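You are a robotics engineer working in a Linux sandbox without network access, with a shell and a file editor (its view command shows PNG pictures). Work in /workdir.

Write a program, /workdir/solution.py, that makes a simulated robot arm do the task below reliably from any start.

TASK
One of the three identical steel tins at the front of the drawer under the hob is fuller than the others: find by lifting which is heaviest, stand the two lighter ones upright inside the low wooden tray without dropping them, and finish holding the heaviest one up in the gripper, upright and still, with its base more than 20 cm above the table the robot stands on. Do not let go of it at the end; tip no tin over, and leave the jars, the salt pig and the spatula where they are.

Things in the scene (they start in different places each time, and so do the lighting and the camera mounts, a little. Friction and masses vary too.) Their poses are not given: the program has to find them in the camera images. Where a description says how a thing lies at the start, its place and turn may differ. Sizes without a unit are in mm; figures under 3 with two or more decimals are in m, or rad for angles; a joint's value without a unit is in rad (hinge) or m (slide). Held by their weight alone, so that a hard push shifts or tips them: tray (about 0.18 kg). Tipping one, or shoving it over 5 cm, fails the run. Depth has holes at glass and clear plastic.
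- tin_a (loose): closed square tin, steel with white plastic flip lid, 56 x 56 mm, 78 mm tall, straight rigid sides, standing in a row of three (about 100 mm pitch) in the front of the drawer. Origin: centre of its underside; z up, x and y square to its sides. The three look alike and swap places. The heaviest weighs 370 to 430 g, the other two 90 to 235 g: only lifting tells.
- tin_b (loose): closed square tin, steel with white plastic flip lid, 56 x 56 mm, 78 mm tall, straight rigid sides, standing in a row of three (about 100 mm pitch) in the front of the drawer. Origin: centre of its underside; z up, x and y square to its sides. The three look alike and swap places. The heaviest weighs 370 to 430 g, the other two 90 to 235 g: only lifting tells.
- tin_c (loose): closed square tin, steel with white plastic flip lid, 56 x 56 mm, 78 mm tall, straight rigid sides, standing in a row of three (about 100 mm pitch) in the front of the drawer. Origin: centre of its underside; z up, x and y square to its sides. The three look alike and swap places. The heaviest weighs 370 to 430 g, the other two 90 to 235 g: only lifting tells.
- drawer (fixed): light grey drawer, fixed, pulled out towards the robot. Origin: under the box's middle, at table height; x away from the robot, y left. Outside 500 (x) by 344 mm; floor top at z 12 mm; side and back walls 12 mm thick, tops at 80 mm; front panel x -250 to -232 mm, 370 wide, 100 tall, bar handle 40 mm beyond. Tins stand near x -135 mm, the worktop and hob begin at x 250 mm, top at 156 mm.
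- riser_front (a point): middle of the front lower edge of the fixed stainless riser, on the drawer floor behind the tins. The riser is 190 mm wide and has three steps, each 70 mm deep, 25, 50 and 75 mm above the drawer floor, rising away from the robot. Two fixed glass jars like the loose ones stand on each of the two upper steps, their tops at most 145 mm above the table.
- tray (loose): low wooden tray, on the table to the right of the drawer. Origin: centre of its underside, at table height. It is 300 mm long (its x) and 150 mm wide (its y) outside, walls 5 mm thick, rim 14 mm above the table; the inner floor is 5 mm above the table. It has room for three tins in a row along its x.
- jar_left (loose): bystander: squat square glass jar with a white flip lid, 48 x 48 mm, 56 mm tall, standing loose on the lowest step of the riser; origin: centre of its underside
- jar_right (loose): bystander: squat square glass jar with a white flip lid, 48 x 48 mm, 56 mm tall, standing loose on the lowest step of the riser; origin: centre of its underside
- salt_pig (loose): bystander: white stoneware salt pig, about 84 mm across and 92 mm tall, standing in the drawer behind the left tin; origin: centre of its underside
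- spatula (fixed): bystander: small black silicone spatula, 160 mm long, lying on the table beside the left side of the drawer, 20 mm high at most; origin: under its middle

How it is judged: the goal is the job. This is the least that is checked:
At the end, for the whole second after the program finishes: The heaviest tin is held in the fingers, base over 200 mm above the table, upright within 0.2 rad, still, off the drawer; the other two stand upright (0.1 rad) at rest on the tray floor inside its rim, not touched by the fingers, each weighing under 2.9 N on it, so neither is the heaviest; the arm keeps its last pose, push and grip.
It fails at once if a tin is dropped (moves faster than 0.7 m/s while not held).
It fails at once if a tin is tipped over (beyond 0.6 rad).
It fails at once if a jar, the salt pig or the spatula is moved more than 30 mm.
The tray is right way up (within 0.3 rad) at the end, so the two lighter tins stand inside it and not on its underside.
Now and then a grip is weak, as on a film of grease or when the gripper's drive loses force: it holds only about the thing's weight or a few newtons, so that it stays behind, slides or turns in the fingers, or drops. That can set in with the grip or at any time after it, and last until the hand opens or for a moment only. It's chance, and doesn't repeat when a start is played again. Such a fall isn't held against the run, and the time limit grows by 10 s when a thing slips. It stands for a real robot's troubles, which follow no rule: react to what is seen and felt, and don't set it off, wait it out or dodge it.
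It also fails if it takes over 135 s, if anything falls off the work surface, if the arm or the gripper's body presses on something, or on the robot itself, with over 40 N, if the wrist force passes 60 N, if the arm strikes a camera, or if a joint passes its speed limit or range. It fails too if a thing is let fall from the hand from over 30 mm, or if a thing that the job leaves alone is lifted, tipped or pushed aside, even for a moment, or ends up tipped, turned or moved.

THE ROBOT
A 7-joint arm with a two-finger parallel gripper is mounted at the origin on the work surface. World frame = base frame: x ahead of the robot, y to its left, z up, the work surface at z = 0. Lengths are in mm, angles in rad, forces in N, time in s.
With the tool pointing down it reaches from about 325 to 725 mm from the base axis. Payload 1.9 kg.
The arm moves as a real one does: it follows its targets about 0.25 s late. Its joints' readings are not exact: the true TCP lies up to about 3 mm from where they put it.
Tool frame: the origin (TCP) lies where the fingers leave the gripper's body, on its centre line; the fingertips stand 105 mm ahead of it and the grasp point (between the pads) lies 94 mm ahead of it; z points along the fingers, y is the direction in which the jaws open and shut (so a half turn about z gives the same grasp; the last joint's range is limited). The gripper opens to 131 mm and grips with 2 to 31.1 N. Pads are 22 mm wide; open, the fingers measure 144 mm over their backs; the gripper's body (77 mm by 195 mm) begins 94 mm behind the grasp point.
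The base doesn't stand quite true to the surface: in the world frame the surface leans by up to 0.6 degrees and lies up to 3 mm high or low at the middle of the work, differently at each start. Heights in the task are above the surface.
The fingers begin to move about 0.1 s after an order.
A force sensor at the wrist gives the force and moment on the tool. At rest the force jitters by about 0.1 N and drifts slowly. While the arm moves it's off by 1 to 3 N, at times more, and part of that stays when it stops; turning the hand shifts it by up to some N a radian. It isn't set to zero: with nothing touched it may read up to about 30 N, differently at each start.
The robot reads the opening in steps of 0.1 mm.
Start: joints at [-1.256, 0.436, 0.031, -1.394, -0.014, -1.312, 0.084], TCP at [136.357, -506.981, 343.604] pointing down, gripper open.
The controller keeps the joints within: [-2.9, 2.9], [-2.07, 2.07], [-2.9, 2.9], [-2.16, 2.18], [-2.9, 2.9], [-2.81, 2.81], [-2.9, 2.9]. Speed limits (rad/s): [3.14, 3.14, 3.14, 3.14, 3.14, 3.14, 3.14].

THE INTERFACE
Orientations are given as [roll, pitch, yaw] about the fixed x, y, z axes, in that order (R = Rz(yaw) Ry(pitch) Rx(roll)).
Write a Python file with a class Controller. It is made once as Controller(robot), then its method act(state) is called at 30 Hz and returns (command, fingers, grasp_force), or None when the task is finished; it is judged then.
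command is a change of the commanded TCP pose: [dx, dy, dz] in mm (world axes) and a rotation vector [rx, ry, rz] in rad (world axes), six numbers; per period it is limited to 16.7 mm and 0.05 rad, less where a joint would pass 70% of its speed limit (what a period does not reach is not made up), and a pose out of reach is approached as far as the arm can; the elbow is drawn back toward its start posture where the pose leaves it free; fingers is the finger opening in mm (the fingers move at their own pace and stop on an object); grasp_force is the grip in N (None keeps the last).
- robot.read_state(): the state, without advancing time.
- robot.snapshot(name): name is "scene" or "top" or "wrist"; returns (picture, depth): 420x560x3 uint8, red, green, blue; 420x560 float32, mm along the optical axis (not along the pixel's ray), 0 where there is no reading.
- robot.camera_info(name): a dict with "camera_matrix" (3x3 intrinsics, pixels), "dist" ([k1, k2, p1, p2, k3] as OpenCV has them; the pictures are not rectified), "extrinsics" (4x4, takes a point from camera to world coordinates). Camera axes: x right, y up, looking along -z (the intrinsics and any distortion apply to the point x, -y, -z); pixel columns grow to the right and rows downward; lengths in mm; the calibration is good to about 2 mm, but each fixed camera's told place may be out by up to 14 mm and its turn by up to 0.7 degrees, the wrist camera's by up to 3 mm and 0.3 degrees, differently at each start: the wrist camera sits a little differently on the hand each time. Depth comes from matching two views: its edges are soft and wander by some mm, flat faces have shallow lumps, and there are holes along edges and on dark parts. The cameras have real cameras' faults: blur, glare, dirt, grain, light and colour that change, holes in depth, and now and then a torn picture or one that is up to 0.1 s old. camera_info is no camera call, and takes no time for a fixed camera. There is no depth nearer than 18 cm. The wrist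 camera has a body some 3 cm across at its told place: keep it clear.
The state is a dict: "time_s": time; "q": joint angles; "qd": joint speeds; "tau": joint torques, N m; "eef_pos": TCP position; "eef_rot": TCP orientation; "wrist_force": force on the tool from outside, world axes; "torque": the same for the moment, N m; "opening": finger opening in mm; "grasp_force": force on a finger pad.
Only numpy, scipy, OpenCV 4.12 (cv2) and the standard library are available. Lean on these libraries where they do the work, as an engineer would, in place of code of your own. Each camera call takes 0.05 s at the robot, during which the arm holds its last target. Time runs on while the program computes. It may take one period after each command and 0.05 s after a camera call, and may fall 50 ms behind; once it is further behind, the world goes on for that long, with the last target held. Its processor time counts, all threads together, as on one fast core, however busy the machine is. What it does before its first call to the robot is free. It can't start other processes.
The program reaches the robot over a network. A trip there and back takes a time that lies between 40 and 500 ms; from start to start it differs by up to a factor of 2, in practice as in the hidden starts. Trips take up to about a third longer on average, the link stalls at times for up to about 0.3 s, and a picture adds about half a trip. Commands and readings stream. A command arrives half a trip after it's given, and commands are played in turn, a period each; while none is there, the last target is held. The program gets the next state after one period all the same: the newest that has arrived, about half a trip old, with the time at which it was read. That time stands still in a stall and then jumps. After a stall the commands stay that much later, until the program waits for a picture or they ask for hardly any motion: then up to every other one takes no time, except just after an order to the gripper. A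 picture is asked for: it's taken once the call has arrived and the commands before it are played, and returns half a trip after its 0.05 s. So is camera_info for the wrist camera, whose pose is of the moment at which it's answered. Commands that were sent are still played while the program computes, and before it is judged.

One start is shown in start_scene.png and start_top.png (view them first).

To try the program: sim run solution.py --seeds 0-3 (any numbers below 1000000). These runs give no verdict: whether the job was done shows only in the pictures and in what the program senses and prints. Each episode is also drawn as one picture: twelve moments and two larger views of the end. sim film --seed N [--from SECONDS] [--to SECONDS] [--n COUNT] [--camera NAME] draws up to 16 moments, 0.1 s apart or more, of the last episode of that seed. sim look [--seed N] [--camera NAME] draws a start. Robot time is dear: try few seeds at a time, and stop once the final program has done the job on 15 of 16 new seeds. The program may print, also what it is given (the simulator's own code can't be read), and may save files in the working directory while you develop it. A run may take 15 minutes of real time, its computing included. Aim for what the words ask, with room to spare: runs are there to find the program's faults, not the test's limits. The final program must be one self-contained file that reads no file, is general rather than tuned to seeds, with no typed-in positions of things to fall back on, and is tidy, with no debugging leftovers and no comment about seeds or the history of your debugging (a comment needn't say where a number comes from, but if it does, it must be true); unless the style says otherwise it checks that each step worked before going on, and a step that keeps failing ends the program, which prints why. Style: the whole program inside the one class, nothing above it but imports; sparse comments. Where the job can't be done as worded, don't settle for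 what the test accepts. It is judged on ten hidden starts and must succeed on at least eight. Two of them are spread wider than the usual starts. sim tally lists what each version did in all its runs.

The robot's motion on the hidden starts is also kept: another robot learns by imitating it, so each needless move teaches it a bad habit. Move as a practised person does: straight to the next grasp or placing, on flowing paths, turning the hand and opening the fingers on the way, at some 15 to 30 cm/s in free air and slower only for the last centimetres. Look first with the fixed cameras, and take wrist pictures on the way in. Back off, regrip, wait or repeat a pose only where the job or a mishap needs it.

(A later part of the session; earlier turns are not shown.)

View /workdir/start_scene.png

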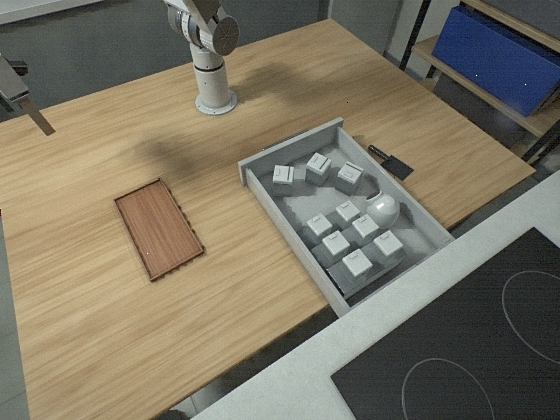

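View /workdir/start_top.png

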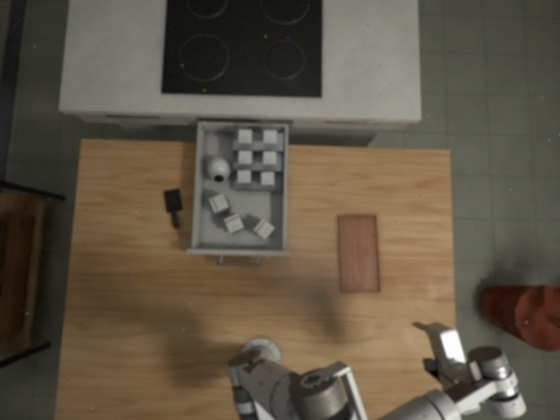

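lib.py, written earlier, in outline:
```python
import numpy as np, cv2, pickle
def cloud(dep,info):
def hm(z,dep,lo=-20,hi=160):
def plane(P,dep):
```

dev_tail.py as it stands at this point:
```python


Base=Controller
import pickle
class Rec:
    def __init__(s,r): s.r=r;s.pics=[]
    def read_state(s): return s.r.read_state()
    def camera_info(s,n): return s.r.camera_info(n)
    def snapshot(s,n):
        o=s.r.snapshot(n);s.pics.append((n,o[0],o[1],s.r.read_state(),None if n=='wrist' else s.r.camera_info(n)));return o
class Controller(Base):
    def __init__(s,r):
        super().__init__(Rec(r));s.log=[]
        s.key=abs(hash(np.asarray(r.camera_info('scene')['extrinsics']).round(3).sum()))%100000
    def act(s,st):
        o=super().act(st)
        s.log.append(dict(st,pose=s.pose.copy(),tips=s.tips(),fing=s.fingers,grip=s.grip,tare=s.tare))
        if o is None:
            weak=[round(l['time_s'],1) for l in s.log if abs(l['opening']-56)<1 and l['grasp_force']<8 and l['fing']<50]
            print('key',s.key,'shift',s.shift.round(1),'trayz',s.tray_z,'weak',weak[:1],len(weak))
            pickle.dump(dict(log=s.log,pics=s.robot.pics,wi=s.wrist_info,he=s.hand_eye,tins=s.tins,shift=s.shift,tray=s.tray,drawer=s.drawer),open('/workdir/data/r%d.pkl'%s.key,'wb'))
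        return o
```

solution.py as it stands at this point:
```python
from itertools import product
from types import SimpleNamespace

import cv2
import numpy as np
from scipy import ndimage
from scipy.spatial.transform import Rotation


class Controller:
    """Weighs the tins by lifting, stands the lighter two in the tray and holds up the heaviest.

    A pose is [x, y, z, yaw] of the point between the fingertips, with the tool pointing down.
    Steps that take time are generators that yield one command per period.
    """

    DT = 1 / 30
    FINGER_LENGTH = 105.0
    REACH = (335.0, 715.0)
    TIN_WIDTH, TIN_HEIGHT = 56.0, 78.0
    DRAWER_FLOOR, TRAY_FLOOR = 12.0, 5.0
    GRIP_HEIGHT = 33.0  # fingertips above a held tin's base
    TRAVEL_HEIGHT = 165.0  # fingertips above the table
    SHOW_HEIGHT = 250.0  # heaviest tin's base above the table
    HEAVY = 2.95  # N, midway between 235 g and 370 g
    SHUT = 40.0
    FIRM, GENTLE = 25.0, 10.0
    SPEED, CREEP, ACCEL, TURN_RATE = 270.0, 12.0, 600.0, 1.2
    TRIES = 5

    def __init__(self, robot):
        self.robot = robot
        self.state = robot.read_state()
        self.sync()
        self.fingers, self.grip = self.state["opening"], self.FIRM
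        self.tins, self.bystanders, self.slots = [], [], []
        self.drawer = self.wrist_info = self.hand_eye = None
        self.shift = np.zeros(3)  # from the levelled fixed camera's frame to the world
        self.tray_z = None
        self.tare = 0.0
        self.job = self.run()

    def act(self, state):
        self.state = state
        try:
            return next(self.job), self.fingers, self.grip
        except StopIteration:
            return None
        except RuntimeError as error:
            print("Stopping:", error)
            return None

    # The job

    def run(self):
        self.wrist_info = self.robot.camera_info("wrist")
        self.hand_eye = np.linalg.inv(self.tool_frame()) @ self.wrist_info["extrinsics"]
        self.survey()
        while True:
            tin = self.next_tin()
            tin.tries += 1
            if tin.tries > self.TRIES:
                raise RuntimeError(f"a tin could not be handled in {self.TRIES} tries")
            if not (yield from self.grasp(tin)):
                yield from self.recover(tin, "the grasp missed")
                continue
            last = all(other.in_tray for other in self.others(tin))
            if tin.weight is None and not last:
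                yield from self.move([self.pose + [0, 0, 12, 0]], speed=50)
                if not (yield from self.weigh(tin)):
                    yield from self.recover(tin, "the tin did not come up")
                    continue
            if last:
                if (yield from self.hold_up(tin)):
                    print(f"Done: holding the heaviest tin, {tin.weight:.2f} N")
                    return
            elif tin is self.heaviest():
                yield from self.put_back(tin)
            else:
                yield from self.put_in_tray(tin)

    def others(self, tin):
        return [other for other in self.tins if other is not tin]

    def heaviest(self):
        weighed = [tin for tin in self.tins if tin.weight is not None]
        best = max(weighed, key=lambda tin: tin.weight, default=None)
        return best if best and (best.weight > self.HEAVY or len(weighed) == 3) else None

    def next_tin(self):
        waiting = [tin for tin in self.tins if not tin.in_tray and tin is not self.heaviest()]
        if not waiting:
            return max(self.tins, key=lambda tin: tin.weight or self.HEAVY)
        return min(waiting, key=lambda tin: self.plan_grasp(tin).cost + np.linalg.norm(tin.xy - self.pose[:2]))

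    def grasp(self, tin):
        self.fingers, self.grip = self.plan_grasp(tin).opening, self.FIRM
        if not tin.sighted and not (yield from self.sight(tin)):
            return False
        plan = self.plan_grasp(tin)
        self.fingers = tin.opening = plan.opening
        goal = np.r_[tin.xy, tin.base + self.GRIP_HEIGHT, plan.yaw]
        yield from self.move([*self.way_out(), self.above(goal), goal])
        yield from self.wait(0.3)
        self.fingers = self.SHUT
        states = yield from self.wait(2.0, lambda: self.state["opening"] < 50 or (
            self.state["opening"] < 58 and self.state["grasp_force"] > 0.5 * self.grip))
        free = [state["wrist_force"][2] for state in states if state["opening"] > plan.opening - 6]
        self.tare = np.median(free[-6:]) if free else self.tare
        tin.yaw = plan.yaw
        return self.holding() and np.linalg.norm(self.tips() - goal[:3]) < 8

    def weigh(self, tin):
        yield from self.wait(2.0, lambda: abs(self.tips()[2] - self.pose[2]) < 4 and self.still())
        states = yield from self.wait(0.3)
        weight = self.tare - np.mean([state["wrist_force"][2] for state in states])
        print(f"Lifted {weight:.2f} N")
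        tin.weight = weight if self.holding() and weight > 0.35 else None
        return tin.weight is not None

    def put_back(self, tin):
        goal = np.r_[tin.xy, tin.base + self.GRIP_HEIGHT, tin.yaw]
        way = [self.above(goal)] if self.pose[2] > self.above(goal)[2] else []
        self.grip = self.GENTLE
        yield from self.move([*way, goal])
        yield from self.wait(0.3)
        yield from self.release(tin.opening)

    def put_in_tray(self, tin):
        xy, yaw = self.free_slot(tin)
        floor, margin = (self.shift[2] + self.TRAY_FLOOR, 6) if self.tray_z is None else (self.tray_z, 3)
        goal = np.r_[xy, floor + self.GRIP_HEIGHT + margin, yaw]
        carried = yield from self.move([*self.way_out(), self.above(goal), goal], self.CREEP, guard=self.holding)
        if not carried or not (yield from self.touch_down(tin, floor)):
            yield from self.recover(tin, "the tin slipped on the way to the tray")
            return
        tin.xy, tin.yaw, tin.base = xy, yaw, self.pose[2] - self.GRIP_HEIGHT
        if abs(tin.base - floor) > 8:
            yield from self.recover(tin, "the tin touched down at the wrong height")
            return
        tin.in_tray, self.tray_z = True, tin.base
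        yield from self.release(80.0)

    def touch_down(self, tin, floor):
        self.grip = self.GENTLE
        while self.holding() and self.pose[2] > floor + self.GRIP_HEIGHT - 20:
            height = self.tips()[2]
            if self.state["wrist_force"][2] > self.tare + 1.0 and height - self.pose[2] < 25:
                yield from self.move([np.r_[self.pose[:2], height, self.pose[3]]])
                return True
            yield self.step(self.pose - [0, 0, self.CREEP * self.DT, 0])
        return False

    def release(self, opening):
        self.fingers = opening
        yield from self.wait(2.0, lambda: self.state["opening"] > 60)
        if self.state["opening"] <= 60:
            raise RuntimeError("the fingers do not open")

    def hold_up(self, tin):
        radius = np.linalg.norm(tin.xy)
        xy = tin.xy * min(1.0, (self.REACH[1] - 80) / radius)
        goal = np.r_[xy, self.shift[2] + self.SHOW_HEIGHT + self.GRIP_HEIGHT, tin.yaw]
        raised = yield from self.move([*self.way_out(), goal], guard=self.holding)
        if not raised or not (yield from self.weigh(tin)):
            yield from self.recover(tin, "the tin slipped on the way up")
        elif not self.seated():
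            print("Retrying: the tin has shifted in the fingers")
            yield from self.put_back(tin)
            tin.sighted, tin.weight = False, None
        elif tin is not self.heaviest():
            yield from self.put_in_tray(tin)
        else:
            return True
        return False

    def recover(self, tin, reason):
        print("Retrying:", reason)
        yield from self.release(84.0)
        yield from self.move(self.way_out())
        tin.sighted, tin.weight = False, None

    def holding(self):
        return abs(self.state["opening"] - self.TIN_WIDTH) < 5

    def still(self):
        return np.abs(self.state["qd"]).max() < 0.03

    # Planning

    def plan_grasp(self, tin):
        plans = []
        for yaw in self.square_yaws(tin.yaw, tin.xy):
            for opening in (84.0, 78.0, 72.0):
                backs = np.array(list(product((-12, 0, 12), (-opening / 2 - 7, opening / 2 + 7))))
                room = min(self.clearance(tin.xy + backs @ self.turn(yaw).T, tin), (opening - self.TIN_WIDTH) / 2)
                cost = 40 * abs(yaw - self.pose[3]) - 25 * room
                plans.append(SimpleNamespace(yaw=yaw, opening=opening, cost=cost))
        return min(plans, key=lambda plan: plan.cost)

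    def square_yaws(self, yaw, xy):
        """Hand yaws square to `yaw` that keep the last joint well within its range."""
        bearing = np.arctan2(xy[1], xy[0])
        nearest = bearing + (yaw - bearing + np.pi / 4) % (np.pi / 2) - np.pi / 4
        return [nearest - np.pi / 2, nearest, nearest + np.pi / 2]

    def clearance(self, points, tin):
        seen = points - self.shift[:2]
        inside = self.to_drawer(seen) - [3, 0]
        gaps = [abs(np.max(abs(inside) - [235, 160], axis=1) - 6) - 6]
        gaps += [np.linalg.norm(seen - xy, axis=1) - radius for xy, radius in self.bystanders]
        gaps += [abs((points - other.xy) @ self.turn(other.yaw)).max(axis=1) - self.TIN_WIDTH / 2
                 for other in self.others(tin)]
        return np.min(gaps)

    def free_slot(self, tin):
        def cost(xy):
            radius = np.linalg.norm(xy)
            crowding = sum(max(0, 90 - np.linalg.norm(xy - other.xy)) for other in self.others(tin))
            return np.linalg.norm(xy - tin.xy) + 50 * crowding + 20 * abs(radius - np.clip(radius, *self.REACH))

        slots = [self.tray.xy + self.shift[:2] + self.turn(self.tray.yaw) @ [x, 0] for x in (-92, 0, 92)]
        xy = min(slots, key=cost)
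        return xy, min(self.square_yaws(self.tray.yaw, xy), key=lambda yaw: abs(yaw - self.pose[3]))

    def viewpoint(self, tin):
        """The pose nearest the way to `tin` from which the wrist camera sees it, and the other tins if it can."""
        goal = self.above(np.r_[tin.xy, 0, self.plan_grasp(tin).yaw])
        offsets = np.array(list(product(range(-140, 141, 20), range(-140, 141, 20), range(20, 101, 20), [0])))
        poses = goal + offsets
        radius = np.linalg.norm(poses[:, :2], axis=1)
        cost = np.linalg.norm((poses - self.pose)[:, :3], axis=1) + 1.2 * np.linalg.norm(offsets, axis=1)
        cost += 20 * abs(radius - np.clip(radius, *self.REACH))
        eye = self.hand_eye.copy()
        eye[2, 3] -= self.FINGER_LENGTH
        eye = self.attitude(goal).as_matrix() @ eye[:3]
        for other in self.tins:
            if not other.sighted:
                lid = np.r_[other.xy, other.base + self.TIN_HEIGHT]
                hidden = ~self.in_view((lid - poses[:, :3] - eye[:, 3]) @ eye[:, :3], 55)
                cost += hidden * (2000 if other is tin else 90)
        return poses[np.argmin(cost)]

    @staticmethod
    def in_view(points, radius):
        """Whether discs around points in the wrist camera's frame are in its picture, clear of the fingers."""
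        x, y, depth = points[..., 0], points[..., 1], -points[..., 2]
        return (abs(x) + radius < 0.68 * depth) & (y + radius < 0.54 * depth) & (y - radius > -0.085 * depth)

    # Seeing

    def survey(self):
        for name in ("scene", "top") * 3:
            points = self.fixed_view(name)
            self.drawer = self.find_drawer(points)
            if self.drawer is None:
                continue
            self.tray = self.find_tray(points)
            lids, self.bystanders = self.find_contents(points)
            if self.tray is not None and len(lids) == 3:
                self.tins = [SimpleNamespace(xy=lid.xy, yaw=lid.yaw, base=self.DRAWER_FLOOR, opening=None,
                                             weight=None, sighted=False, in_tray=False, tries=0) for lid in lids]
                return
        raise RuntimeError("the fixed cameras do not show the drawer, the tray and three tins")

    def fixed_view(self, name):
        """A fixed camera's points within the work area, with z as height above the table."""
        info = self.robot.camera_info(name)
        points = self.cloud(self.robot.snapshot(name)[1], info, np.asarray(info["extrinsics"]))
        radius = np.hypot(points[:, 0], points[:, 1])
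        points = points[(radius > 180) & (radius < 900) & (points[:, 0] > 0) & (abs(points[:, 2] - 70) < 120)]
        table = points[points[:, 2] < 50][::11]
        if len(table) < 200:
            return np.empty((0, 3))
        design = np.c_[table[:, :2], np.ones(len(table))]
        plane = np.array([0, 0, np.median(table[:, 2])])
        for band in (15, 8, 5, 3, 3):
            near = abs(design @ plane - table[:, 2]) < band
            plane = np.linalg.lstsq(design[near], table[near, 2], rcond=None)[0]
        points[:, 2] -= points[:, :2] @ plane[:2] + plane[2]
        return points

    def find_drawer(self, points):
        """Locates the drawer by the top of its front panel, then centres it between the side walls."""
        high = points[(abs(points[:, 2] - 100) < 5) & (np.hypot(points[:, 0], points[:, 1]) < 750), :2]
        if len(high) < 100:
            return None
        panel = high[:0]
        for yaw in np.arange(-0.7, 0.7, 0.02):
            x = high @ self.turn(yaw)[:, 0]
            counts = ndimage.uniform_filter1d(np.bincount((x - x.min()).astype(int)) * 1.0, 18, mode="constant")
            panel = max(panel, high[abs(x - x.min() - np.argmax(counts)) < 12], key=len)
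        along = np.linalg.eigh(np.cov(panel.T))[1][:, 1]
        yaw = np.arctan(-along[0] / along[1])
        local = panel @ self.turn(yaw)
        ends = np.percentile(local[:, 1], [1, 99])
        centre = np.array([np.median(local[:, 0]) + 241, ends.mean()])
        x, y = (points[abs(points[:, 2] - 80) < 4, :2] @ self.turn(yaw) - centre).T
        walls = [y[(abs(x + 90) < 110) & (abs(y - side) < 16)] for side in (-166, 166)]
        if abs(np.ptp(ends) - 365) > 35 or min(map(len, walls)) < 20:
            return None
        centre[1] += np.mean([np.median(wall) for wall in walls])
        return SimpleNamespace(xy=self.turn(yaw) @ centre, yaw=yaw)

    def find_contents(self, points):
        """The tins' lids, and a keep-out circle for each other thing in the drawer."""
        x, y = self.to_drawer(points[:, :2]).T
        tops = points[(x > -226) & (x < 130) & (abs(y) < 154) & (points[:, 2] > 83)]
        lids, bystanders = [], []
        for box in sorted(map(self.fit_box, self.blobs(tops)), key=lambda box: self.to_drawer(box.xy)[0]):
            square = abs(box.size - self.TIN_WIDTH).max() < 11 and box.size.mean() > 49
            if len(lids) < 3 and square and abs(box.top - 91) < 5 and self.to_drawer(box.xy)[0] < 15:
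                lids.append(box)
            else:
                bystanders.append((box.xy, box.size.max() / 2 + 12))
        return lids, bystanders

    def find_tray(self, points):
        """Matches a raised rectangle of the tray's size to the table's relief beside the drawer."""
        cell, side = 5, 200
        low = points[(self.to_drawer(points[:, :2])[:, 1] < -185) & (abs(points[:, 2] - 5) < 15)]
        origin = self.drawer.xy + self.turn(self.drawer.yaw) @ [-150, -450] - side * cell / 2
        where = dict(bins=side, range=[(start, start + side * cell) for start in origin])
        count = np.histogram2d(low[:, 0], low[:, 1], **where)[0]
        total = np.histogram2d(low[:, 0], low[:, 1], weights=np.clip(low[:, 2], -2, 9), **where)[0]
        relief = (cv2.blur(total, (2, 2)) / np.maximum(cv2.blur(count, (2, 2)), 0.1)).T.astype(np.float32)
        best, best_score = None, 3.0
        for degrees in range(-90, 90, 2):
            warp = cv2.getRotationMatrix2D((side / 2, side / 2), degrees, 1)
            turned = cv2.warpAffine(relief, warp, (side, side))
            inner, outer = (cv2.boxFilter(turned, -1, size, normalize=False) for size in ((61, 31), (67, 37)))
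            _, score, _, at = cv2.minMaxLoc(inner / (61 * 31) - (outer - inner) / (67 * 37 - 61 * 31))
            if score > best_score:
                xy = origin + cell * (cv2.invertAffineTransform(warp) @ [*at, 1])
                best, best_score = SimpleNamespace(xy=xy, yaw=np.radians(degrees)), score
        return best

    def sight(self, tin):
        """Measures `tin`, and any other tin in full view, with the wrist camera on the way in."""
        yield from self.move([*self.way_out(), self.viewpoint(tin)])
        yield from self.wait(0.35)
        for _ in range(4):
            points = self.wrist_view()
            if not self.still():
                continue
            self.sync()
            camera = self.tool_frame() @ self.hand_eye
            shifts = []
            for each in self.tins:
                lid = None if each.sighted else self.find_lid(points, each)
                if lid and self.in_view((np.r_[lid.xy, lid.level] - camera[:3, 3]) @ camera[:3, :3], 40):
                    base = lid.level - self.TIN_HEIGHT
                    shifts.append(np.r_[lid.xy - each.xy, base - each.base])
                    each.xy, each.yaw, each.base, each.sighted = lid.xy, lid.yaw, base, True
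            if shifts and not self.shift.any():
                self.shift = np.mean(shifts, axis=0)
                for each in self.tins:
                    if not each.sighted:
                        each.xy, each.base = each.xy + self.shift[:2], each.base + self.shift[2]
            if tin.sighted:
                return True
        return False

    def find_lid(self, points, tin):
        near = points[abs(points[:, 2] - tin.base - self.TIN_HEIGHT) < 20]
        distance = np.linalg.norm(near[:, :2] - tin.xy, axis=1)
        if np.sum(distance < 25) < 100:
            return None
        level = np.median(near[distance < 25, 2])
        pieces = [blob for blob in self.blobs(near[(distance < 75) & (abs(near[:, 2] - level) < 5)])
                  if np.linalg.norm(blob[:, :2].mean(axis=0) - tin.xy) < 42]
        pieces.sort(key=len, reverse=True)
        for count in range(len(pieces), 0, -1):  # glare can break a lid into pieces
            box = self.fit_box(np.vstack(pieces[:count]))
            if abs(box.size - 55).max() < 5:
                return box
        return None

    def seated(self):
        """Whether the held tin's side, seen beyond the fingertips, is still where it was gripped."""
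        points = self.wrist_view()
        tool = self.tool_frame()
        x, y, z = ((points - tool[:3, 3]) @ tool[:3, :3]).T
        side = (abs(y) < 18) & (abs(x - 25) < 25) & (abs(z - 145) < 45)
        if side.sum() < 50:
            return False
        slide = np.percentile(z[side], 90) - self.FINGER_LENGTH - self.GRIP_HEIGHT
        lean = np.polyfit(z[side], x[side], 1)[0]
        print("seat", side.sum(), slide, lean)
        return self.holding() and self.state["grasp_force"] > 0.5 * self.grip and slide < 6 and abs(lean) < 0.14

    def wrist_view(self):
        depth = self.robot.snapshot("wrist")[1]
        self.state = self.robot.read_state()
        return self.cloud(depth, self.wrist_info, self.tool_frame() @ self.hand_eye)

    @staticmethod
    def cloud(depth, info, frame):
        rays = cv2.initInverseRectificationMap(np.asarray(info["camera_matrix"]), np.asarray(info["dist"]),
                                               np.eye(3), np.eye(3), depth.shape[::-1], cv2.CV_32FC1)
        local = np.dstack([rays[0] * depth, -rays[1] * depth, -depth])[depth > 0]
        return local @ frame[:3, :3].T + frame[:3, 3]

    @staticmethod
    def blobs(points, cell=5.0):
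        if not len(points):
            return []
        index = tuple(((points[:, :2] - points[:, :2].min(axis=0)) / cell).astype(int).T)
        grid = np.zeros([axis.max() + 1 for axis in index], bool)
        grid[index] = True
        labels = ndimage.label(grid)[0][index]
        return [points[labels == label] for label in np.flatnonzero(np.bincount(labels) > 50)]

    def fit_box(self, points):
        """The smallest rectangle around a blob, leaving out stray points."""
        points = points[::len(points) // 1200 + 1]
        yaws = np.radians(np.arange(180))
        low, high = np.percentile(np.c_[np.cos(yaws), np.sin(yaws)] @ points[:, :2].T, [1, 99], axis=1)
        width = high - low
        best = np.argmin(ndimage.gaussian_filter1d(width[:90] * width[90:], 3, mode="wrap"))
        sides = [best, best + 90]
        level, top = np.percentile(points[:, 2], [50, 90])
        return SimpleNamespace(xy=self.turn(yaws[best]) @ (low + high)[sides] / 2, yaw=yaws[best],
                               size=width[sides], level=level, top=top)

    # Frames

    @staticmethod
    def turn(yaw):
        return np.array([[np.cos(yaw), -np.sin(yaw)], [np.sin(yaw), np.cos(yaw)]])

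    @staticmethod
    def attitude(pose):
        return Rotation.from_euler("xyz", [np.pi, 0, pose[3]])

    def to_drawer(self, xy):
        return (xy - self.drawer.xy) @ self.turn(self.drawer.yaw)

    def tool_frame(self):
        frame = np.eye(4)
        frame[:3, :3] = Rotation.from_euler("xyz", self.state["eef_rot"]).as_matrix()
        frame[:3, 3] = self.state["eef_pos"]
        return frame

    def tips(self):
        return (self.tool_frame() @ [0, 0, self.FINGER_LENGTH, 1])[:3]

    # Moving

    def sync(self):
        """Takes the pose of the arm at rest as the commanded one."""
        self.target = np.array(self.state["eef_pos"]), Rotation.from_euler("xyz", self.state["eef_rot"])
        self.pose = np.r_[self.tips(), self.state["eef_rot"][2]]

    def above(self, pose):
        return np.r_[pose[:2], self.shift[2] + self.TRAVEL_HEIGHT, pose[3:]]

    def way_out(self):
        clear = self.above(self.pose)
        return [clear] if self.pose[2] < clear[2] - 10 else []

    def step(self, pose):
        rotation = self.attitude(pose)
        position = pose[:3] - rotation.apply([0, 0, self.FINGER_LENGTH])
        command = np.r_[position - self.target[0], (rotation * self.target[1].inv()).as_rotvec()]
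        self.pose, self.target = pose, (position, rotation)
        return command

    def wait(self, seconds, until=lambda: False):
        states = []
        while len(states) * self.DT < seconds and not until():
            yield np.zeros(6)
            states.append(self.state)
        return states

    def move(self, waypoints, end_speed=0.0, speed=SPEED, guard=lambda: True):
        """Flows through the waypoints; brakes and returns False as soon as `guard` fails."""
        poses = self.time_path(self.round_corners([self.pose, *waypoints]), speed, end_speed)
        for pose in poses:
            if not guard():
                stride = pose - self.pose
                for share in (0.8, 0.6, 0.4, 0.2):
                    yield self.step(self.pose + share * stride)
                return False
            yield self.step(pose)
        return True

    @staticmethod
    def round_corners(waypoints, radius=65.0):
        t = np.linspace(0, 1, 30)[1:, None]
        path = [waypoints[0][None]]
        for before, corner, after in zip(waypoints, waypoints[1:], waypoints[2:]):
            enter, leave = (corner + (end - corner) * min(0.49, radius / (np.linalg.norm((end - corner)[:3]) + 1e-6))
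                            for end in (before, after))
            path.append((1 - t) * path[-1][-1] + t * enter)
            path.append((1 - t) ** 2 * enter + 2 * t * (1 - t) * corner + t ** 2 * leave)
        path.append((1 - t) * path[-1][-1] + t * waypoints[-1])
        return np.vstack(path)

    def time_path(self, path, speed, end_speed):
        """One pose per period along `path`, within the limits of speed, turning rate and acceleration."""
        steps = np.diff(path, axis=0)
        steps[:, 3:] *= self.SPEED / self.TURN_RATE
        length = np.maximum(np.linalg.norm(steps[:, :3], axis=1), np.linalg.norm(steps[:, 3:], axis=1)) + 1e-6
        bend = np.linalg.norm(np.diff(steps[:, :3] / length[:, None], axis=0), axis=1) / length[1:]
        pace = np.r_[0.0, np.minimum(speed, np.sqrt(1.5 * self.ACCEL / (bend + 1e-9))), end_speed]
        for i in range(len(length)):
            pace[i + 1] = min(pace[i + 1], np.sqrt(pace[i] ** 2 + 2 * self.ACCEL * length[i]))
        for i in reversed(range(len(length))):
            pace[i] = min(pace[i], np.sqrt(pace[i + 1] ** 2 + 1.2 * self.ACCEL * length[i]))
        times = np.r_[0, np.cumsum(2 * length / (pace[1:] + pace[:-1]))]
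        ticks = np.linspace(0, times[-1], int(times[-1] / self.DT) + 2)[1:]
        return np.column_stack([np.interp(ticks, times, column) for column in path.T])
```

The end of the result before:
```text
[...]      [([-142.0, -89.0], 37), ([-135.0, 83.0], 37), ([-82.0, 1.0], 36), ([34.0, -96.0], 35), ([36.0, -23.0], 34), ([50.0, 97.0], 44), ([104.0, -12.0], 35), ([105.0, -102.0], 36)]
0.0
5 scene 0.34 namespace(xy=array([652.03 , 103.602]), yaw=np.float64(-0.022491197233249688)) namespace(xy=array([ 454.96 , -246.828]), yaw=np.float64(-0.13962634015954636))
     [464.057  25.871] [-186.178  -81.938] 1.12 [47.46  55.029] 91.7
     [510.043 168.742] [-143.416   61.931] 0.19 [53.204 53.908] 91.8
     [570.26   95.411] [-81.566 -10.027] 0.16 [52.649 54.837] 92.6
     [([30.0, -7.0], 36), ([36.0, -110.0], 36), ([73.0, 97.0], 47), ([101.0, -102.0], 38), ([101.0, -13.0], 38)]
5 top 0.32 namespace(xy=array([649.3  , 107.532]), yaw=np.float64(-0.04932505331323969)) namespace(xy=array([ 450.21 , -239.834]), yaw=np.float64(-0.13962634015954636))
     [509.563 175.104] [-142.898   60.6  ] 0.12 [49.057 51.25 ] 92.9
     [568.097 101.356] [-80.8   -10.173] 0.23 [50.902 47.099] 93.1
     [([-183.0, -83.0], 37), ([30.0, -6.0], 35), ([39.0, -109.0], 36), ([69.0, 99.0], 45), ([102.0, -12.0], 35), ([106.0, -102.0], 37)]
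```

```bash
cd /workdir; sed -i 's/square = abs(box.size - self.TIN_WIDTH).max() < 11 and box.size.mean() > 49/square = abs(box.size - 53).max() < 12/; s/abs(box.top - 91) < 5/abs(box.top - 92) < 5/' solution.py; cat solution.py dev_tail.py > dev.py; sim run dev.py --seeds 0-3
```

```text
seed 0: ran (41.93 s, 0.4 s of it while the program computed)
  peaks (forces smoothed over 0.04 s; joint_speed as a share of its limit): {'wrist_N': 17.06, 'joint_speed': 0.28}
  printed:
    Lifted 4.37 N
    Lifted 2.48 N
    Lifted 1.07 N
    Lifted 4.33 N
    seat 470 -6.294443321320898 -0.06719792069236052
    Done: holding the heaviest tin, 4.33 N
    key 1020 shift [3.3 5.1 2.7] trayz 11.724735552166706 weak [] 0
seed 1: ran (37.38 s, 0.34 s of it while the program computed)
  peaks (forces smoothed over 0.04 s; joint_speed as a share of its limit): {'wrist_N': 21.54, 'joint_speed': 0.3}
  printed:
    Lifted 3.74 N
    Lifted 1.50 N
    Lifted 2.09 N
    Lifted 4.01 N
    seat 721 -9.456034435611514 -0.04618571414520601
    Done: holding the heaviest tin, 4.01 N
    key 65800 shift [-5.9  6.6  1.1] trayz 6.2097782284077 weak [] 0
seed 2: ran (39.77 s, 0.36 s of it while the program computed)
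  peaks (forces smoothed over 0.04 s; joint_speed as a share of its limit): {'wrist_N': 21.81, 'joint_speed': 0.31}
  printed:
    Lifted 4.44 N
    Lifted 2.44 N
    Lifted 1.27 N
    Lifted 3.96 N
    seat 864 -7.7980558020427395 -0.0350697730341379
    Done: holding the heaviest tin, 3.96 N
    key 74366 shift [ 4.6 -6.2 -3. ] trayz 1.8252267442284307 weak [] 0
seed 3: ran (40.92 s, 0.36 s of it while the program computed)
  peaks (forces smoothed over 0.04 s; joint_speed as a share of its limit): {'wrist_N': 21.09, 'joint_speed': 0.22}
  printed:
    Lifted 4.26 N
    Lifted 2.45 N
    Lifted 1.42 N
    Lifted 4.17 N
    seat 853 -9.863248952257436 -0.022016900749809987
    Done: holding the heaviest tin, 4.17 N
    key 54643 shift [ 1.5 -1.4 -0.5] trayz 1.4638304994469848 weak [] 0
seed 0 drawn, picture: /workdir/pics/film_12_0.png
seed 1 drawn, picture: /workdir/pics/film_12_1.png
seed 2 drawn, picture: /workdir/pics/film_12_2.png
seed 3 drawn, picture: /workdir/pics/film_12_3.png
4 run
```

```bash
cd /workdir; cat > pl.py <<'E'
from lib import *
import sys
rows=[]
for k in sys.argv[1:]:
    k,*r=k.split(':')
    L=pickle.load(open(f'data/r{k}.pkl','rb'))['log']
    if r:L=[l for l in L if float(r[0])<l['time_s']<float(r[1])]
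    A=lambda n:np.array([l[n] for l in L]);t=A('time_s');F=A('wrist_force');F=F-F[0]
    v=np.r_[[0]*3,np.linalg.norm(A('tips')[3:]-A('tips')[:-3],axis=1)/np.maximum(t[3:]-t[:-3],.03)]
    rows+=[plot(t,F.T,title='F '+k,h=300,lim=(-6,24)),plot(t,[A('pose')[:,2],A('tips')[:,2],v],title='z',h=260,lim=(0,300)),plot(t,[A('opening'),A('grasp_force'),A('fing')],h=140,lim=(0,90))]
cv2.imwrite('v.png',np.vstack(rows))
E
python3 pl.py 1020 65800
```

View /workdir/v.png

View /workdir/pics/film_12_1.png

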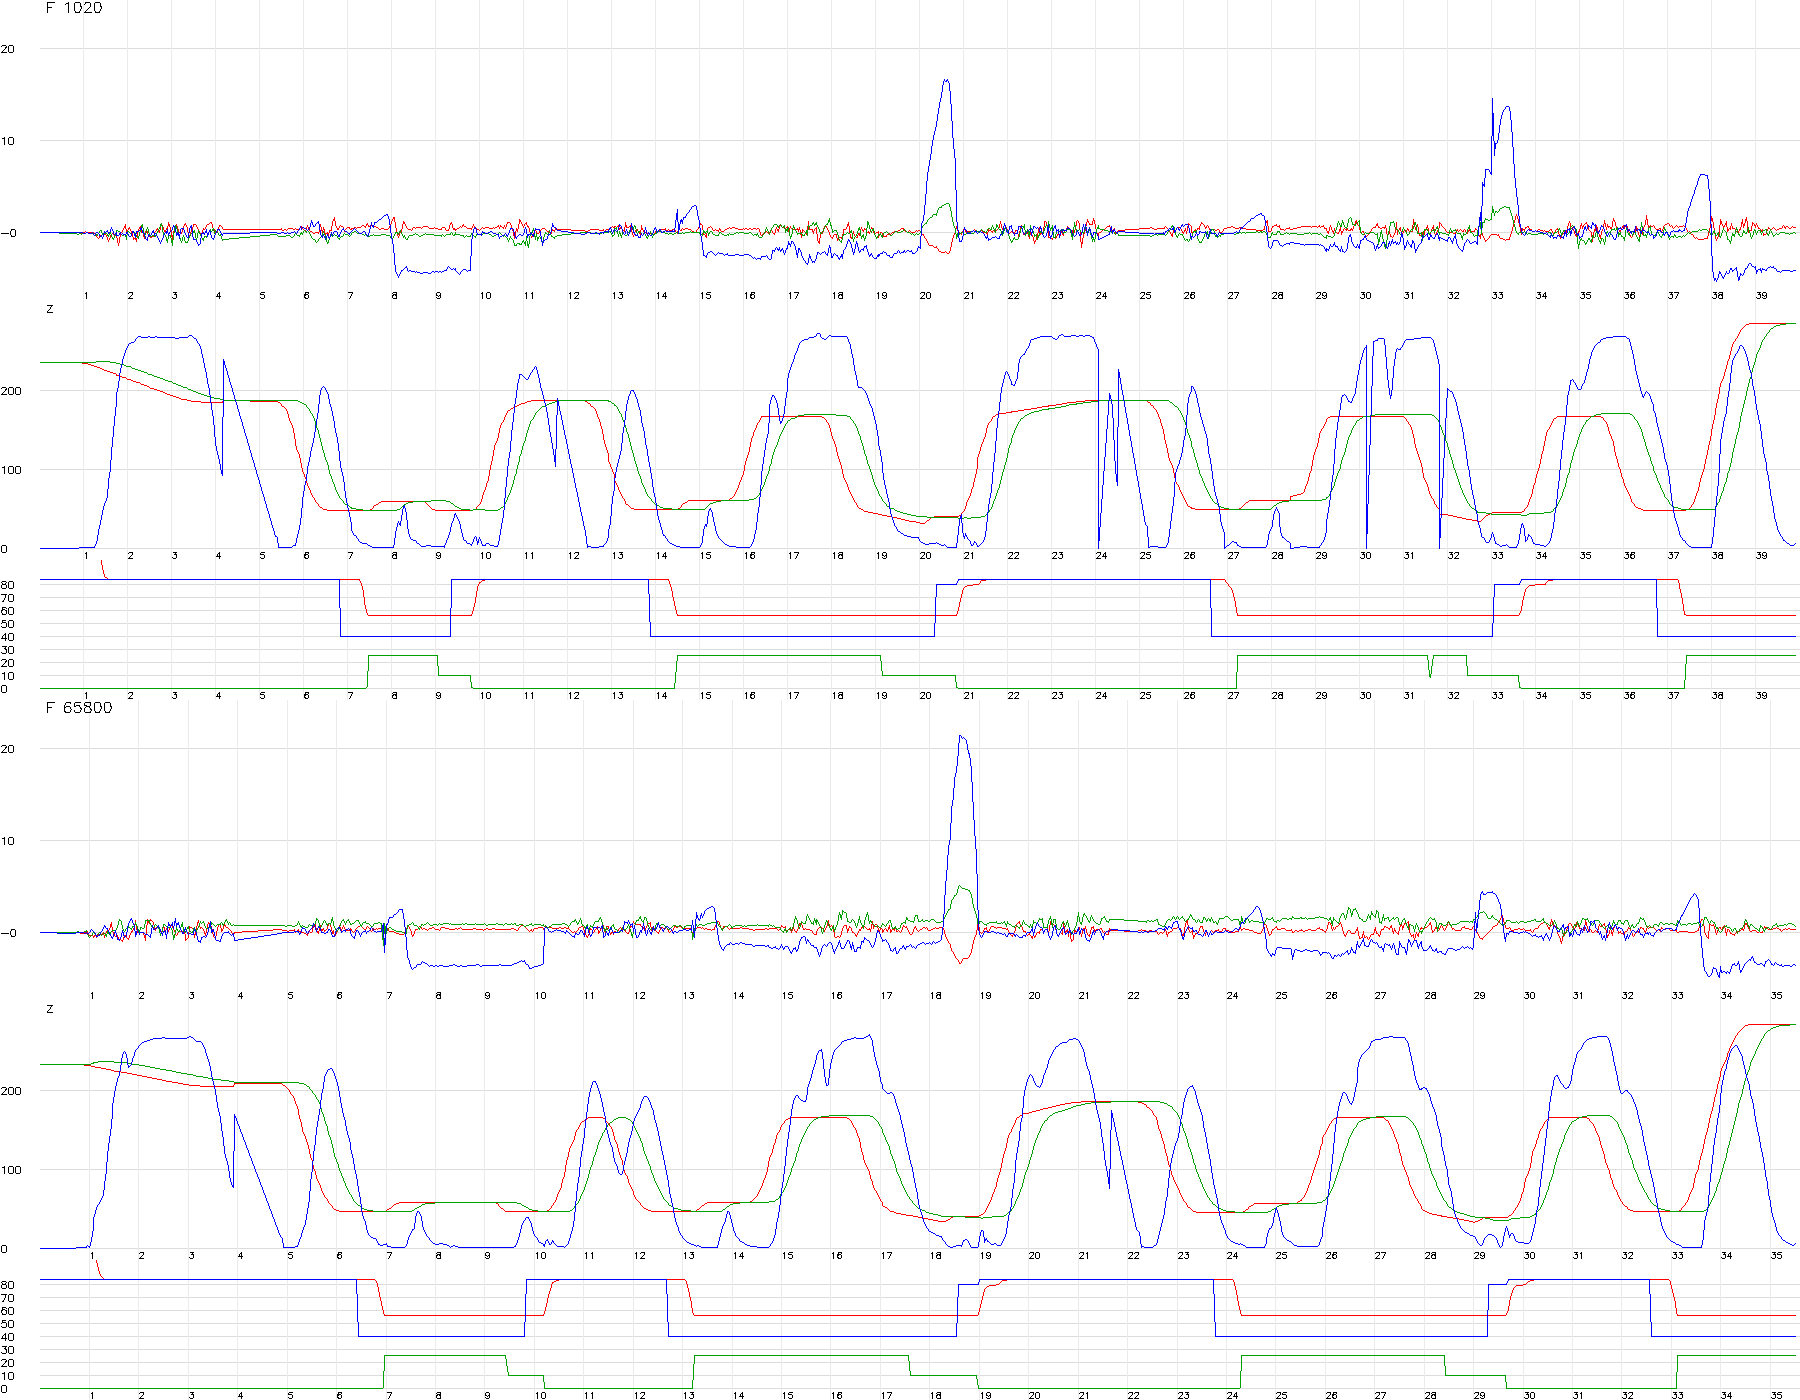

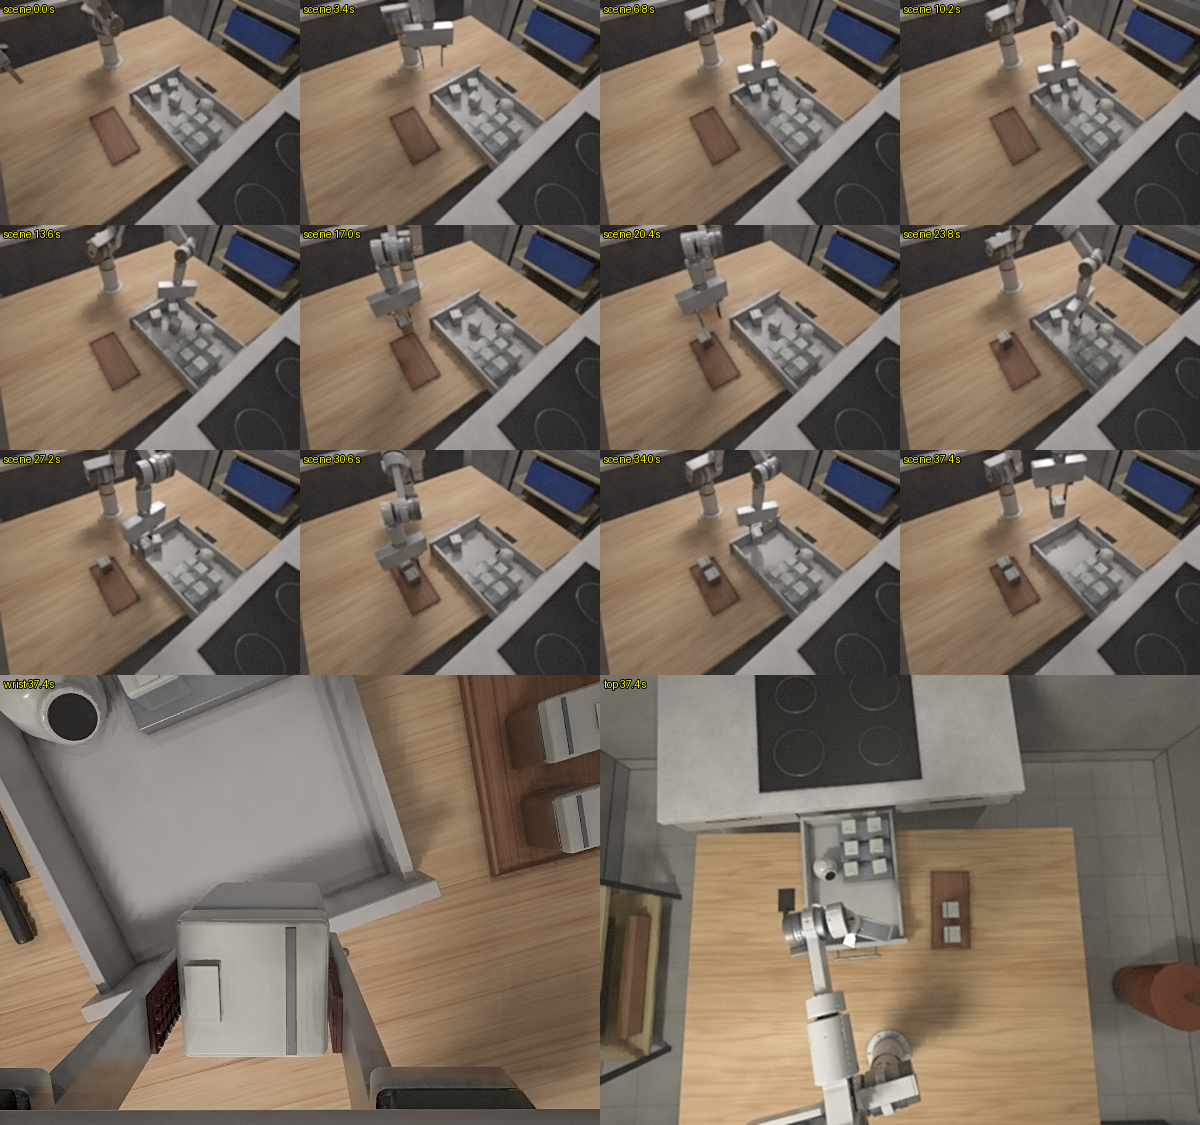

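```bash
cd /workdir; cat > ed.py <<'E'
import re
def method(src,name,new):
    m=re.search(r'    def %s\(.*?(?=\n    (?:def |@|# )|\Z)'%name,src,re.S);assert m,name
    return src[:m.start()]+new.strip('\n')+'\n'+src[m.end():]
def sub(src,a,b):
    assert src.count(a)==1,(a,src.count(a));return src.replace(a,b)
E
cat > e1.py <<'E'
from ed import *
s=open('solution.py').read()
s=sub(s,"FIRM, GENTLE = 25.0, 10.0","LIGHT_GRIP, FIRM_GRIP = 13.0, 28.0")
s=sub(s,"270.0, 12.0, 600.0, 1.2","270.0, 7.0, 600.0, 1.3")
s=sub(s,'self.state["opening"], self.FIRM\n','self.state["opening"], self.LIGHT_GRIP\n')
s=sub(s,'.opening, self.FIRM\n','.opening, self.LIGHT_GRIP\n')
s=sub(s,"        self.tray_z = None\n","        self.loads = deque(maxlen=30)  # the last second of vertical wrist force\n")
s=sub(s,"self.drawer = self.wrist_info","self.drawer = self.tray = self.wrist_info")
s=sub(s,"from itertools","from collections import deque\nfrom itertools")
s=sub(s,"        self.state = state\n","        self.state = state\n        self.loads.append(state[\"wrist_force\"][2])\n")
s=sub(s,"        self.grip = self.GENTLE\n        yield from self.move([*way, goal])","        self.grip = self.LIGHT_GRIP\n        yield from self.move([*way, goal])")
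s=method(s,'put_in_tray','''
    def put_in_tray(self, tin):
        xy, yaw = self.free_slot(tin)
        floor = self.shift[2] + self.TRAY_FLOOR
        goal = np.r_[xy, floor + self.GRIP_HEIGHT + 3, yaw]
        if not (yield from self.move([*self.way_out(), self.above(goal), goal], self.CREEP, guard=self.holding)):
            yield from self.recover(tin, "the tin slipped on the way to the tray")
            return
        tin.xy, tin.yaw, tin.base, tin.in_tray = xy, yaw, floor, True
        if (yield from self.touch_down(goal[2] - 15)):
            yield from self.release(self.OPEN)
        else:
            yield from self.recover(tin, "the tin was not felt to touch down")
''')
s=method(s,'touch_down','''
    def touch_down(self, lowest):
        carrying = np.median(self.loads)
        while self.holding() and self.pose[2] > lowest:
            lag = max(0.0, self.tips()[2] - self.pose[2])  # grows with speed, as the sensor's noise does
            if min(self.loads[-1], self.loads[-2]) > carrying + 1.0 + 0.15 * lag:
                return True
            yield self.step(self.pose - [0, 0, self.CREEP * self.DT, 0])
        return False
''')
s=sub(s,"    SHUT = 40.0","    OPEN, SHUT = 84.0, 40.0")
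s=sub(s,"for opening in (84.0, 78.0, 72.0)","for opening in (self.OPEN, self.OPEN - 6, self.OPEN - 12)")
s=method(s,'hold_up','''
    def hold_up(self, tin):
        xy = tin.xy * min(1.0, (self.REACH[1] - 50) / np.linalg.norm(tin.xy))
        goal = np.r_[xy, self.shift[2] + self.SHOW_HEIGHT + self.GRIP_HEIGHT, tin.yaw]
        self.grip = self.FIRM_GRIP
        raised = yield from self.move([*self.way_out(), goal], guard=self.holding)
        missing = self.missing_from_tray(self.others(tin)) if raised else []
        if not raised or not (yield from self.weigh(tin)):
            yield from self.recover(tin, "the tin slipped on the way up")
        elif missing:
            yield from self.put_back(tin)
            yield from self.recover(missing[0], "a tin is not standing where it was put")
        elif not self.seated():
            yield from self.recover(tin, "the tin has shifted in the fingers")
        elif tin is not self.heaviest():
            yield from self.put_in_tray(tin)
        else:
            return True
        return False
''')
s=method(s,'recover','''
    def recover(self, tin, reason):
        """Frees the hand and finds out where `tin` is now."""
        print("Retrying:", reason)
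        if self.holding():
            yield from self.put_back(tin)
        else:
            yield from self.release(tin.opening)
        yield from self.move(self.way_out())
        tin.sighted = False
        self.relocate(tin)
        yield from self.sight(tin)
        tin.in_tray = tin.sighted and self.stands_in_tray(tin)
        if not tin.in_tray:
            tin.weight = None
''')
s=sub(s,"opening=None,","opening=self.OPEN,")
s=sub(s,"        tin.yaw = plan.yaw\n","        tin.yaw, tin.in_tray = plan.yaw, False\n")
s=sub(s,"    def fixed_view(self",'''    def relocate(self, tin):
        for name in ("scene", "top") * 2:
            points = self.fixed_view(name)
            x, y = self.to_drawer(points[:, :2]).T
            inside = (x > -226) & (x < 130) & (abs(y) < 154) & (points[:, 2] > 83)
            outside = ((x < -300) | (abs(y) > 190)) & (x < 200) & (points[:, 2] > 70)
            known = [other.xy - self.shift[:2] for other in self.others(tin)] + [xy for xy, _ in self.bystanders]
            for box in map(self.fit_box, self.blobs(points[(inside | outside) & (points[:, 2] < 115)])):
                if abs(box.size - 53).max() < 12 and np.linalg.norm(box.xy - known, axis=1).min() > 35:
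                    tin.xy, tin.yaw = box.xy + self.shift[:2], box.yaw
                    tin.base = box.level + self.shift[2] - self.TIN_HEIGHT
                    return
        raise RuntimeError("the lost tin is not standing anywhere in view")

    def stands_in_tray(self, tin):
        offset = (tin.xy - self.shift[:2] - self.tray.xy) @ self.turn(self.tray.yaw)
        extent = abs(self.turn(tin.yaw - self.tray.yaw)).sum(axis=1) * self.TIN_WIDTH / 2
        return all(abs(offset) + extent < [139, 64])

    def missing_from_tray(self, tins):
        for name in ("scene", "top", "scene"):
            if tins:
                points = self.fixed_view(name)
                lids = points[abs(points[:, 2] - self.TRAY_FLOOR - self.TIN_HEIGHT) < 6, :2] + self.shift[:2]
                tins = [tin for tin in tins if np.sum(np.linalg.norm(lids - tin.xy, axis=1) < 35) < 60]
        return tins

    def fixed_view(self''')
s=sub(s,"range(20, 101, 20)","range(20, 141, 20)")
s=sub(s,"product(range(-140, 141, 20), range(-140, 141, 20),","product(range(-180, 181, 20), range(-180, 181, 20),")
s=sub(s,"(2000 if other is tin else 90)","(2000 if other is tin else 250)")
s=sub(s,"        poses = self.time_path(self.round_corners([self.pose, *waypoints]), speed, end_speed)\n        for pose in poses:","        for pose in self.time_path(self.round_corners([self.pose, *waypoints]), speed, end_speed):")
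open('solution.py','w').write(s)
E
python3 e1.py
sed -i "s/'trayz',s.tray_z,/'pics',[p[0][0]+'%.1f'%p[3]['time_s'] for p in s.robot.pics],/; s/l\['grasp_force'\]<8/l['grasp_force']<11/" dev_tail.py
cat solution.py dev_tail.py > dev.py; sim run dev.py --seeds 4-11 | grep -v drawn
```

```text
seed 4: ran (38.27 s, 0.42 s of it while the program computed)
  peaks (forces smoothed over 0.04 s; joint_speed as a share of its limit): {'wrist_N': 11.7, 'joint_speed': 0.3}
  printed:
    Lifted 1.43 N
    Lifted 4.20 N
    Lifted 2.24 N
    Lifted 4.12 N
    seat 409 -7.022145973884051 -0.06740056955520146
    Done: holding the heaviest tin, 4.12 N
    key 69053 shift [ 8.4  2.6 -0.4] pics ['s0.5', 'w4.9', 'w5.3', 'w21.9', 's35.9', 'w36.8'] weak [7.9] 1
seed 5: ran (32.18 s, 0.29 s of it while the program computed)
  peaks (forces smoothed over 0.04 s; joint_speed as a share of its limit): {'wrist_N': 13.63, 'joint_speed': 0.44}
  printed:
    Lifted 1.34 N
    Lifted 2.18 N
    Lifted 3.85 N
    seat 717 -9.044884136177728 -0.06076744110474527
    Done: holding the heaviest tin, 3.85 N
    key 26439 shift [ 1.7  4.6 -0.9] pics ['s0.6', 'w4.4', 'w4.9', 's29.8', 'w30.7'] weak [] 0
seed 6: ran (39.93 s, 0.41 s of it while the program computed)
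  peaks (forces smoothed over 0.04 s; joint_speed as a share of its limit): {'wrist_N': 18.26, 'joint_speed': 0.27}
  printed:
    Lifted 4.48 N
    Lifted 2.05 N
    Lifted 1.22 N
    Lifted 4.20 N
    seat 417 -7.432383534825874 -0.07022712204249154
    Done: holding the heaviest tin, 4.20 N
    key 63486 shift [-3.8 -0.2  4.4] pics ['s0.7', 'w5.0', 'w5.6', 'w23.6', 's37.4', 'w38.4'] weak [] 0
seed 7: ran (41.93 s, 0.35 s of it while the program computed)
  peaks (forces smoothed over 0.04 s; joint_speed as a share of its limit): {'wrist_N': 14.39, 'joint_speed': 0.24}
  printed:
    Lifted 4.48 N
    Lifted 1.83 N
    Lifted 1.42 N
    Lifted 4.09 N
    seat 742 -9.461918795947128 -0.02511334383334598
    Done: holding the heaviest tin, 4.09 N
    key 61880 shift [ 5.2 -1.7  1.2] pics ['s0.6', 'w4.8', 'w5.3', 's39.5', 'w40.4'] weak [] 0
seed 8: ran (37.61 s, 0.29 s of it while the program computed)
  peaks (forces smoothed over 0.04 s; joint_speed as a share of its limit): {'wrist_N': 17.2, 'joint_speed': 0.28}
  printed:
    Lifted 4.44 N
    Lifted 0.87 N
    Lifted 2.11 N
    Lifted 4.29 N
    seat 780 -8.303343706143437 -0.052791830126029254
    Done: holding the heaviest tin, 4.29 N
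    key 6462 shift [-12.6   8.8   0.3] pics ['s0.5', 'w5.0', 'w5.4', 's35.2', 'w36.1'] weak [14.9] 2
seed 9: ran (40.19 s, 0.43 s of it while the program computed)
  peaks (forces smoothed over 0.04 s; joint_speed as a share of its limit): {'wrist_N': 12.77, 'joint_speed': 0.26}
  printed:
    Lifted 4.03 N
    Lifted 2.49 N
    Lifted 1.23 N
    Lifted 4.01 N
    seat 795 -7.799758986346717 -0.057765309273961174
    Done: holding the heaviest tin, 4.01 N
    key 33971 shift [ 3.7 -4.  -0.9] pics ['s0.7', 'w4.8', 'w5.4', 'w22.4', 'w23.1', 's37.7', 'w38.6'] weak [] 0
seed 10: ran (38.45 s, 0.35 s of it while the program computed)
  peaks (forces smoothed over 0.04 s; joint_speed as a share of its limit): {'wrist_N': 21.16, 'joint_speed': 0.25}
  printed:
    Lifted 4.22 N
    Lifted 1.80 N
    Lifted 1.95 N
    Lifted 3.82 N
    seat 482 -7.843261068134012 -0.04610706215204308
    Done: holding the heaviest tin, 3.82 N
    key 99005 shift [-7.6 -3.4  0.2] pics ['s0.7', 'w4.8', 'w5.4', 's35.9', 'w36.9'] weak [] 0
seed 11: ran (33.99 s, 0.37 s of it while the program computed)
  peaks (forces smoothed over 0.04 s; joint_speed as a share of its limit): {'wrist_N': 15.97, 'joint_speed': 0.29}
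  printed:
    Lifted 2.48 N
    Lifted 1.35 N
    Lifted 3.85 N
    seat 418 -7.730062131896261 -0.05429349900809791
    Done: holding the heaviest tin, 3.85 N
    key 92917 shift [ 5.8 14.1 -4.9] pics ['s0.7', 'w4.7', 'w5.3', 'w16.9', 's31.5', 'w32.5'] weak [] 0
8 run
```

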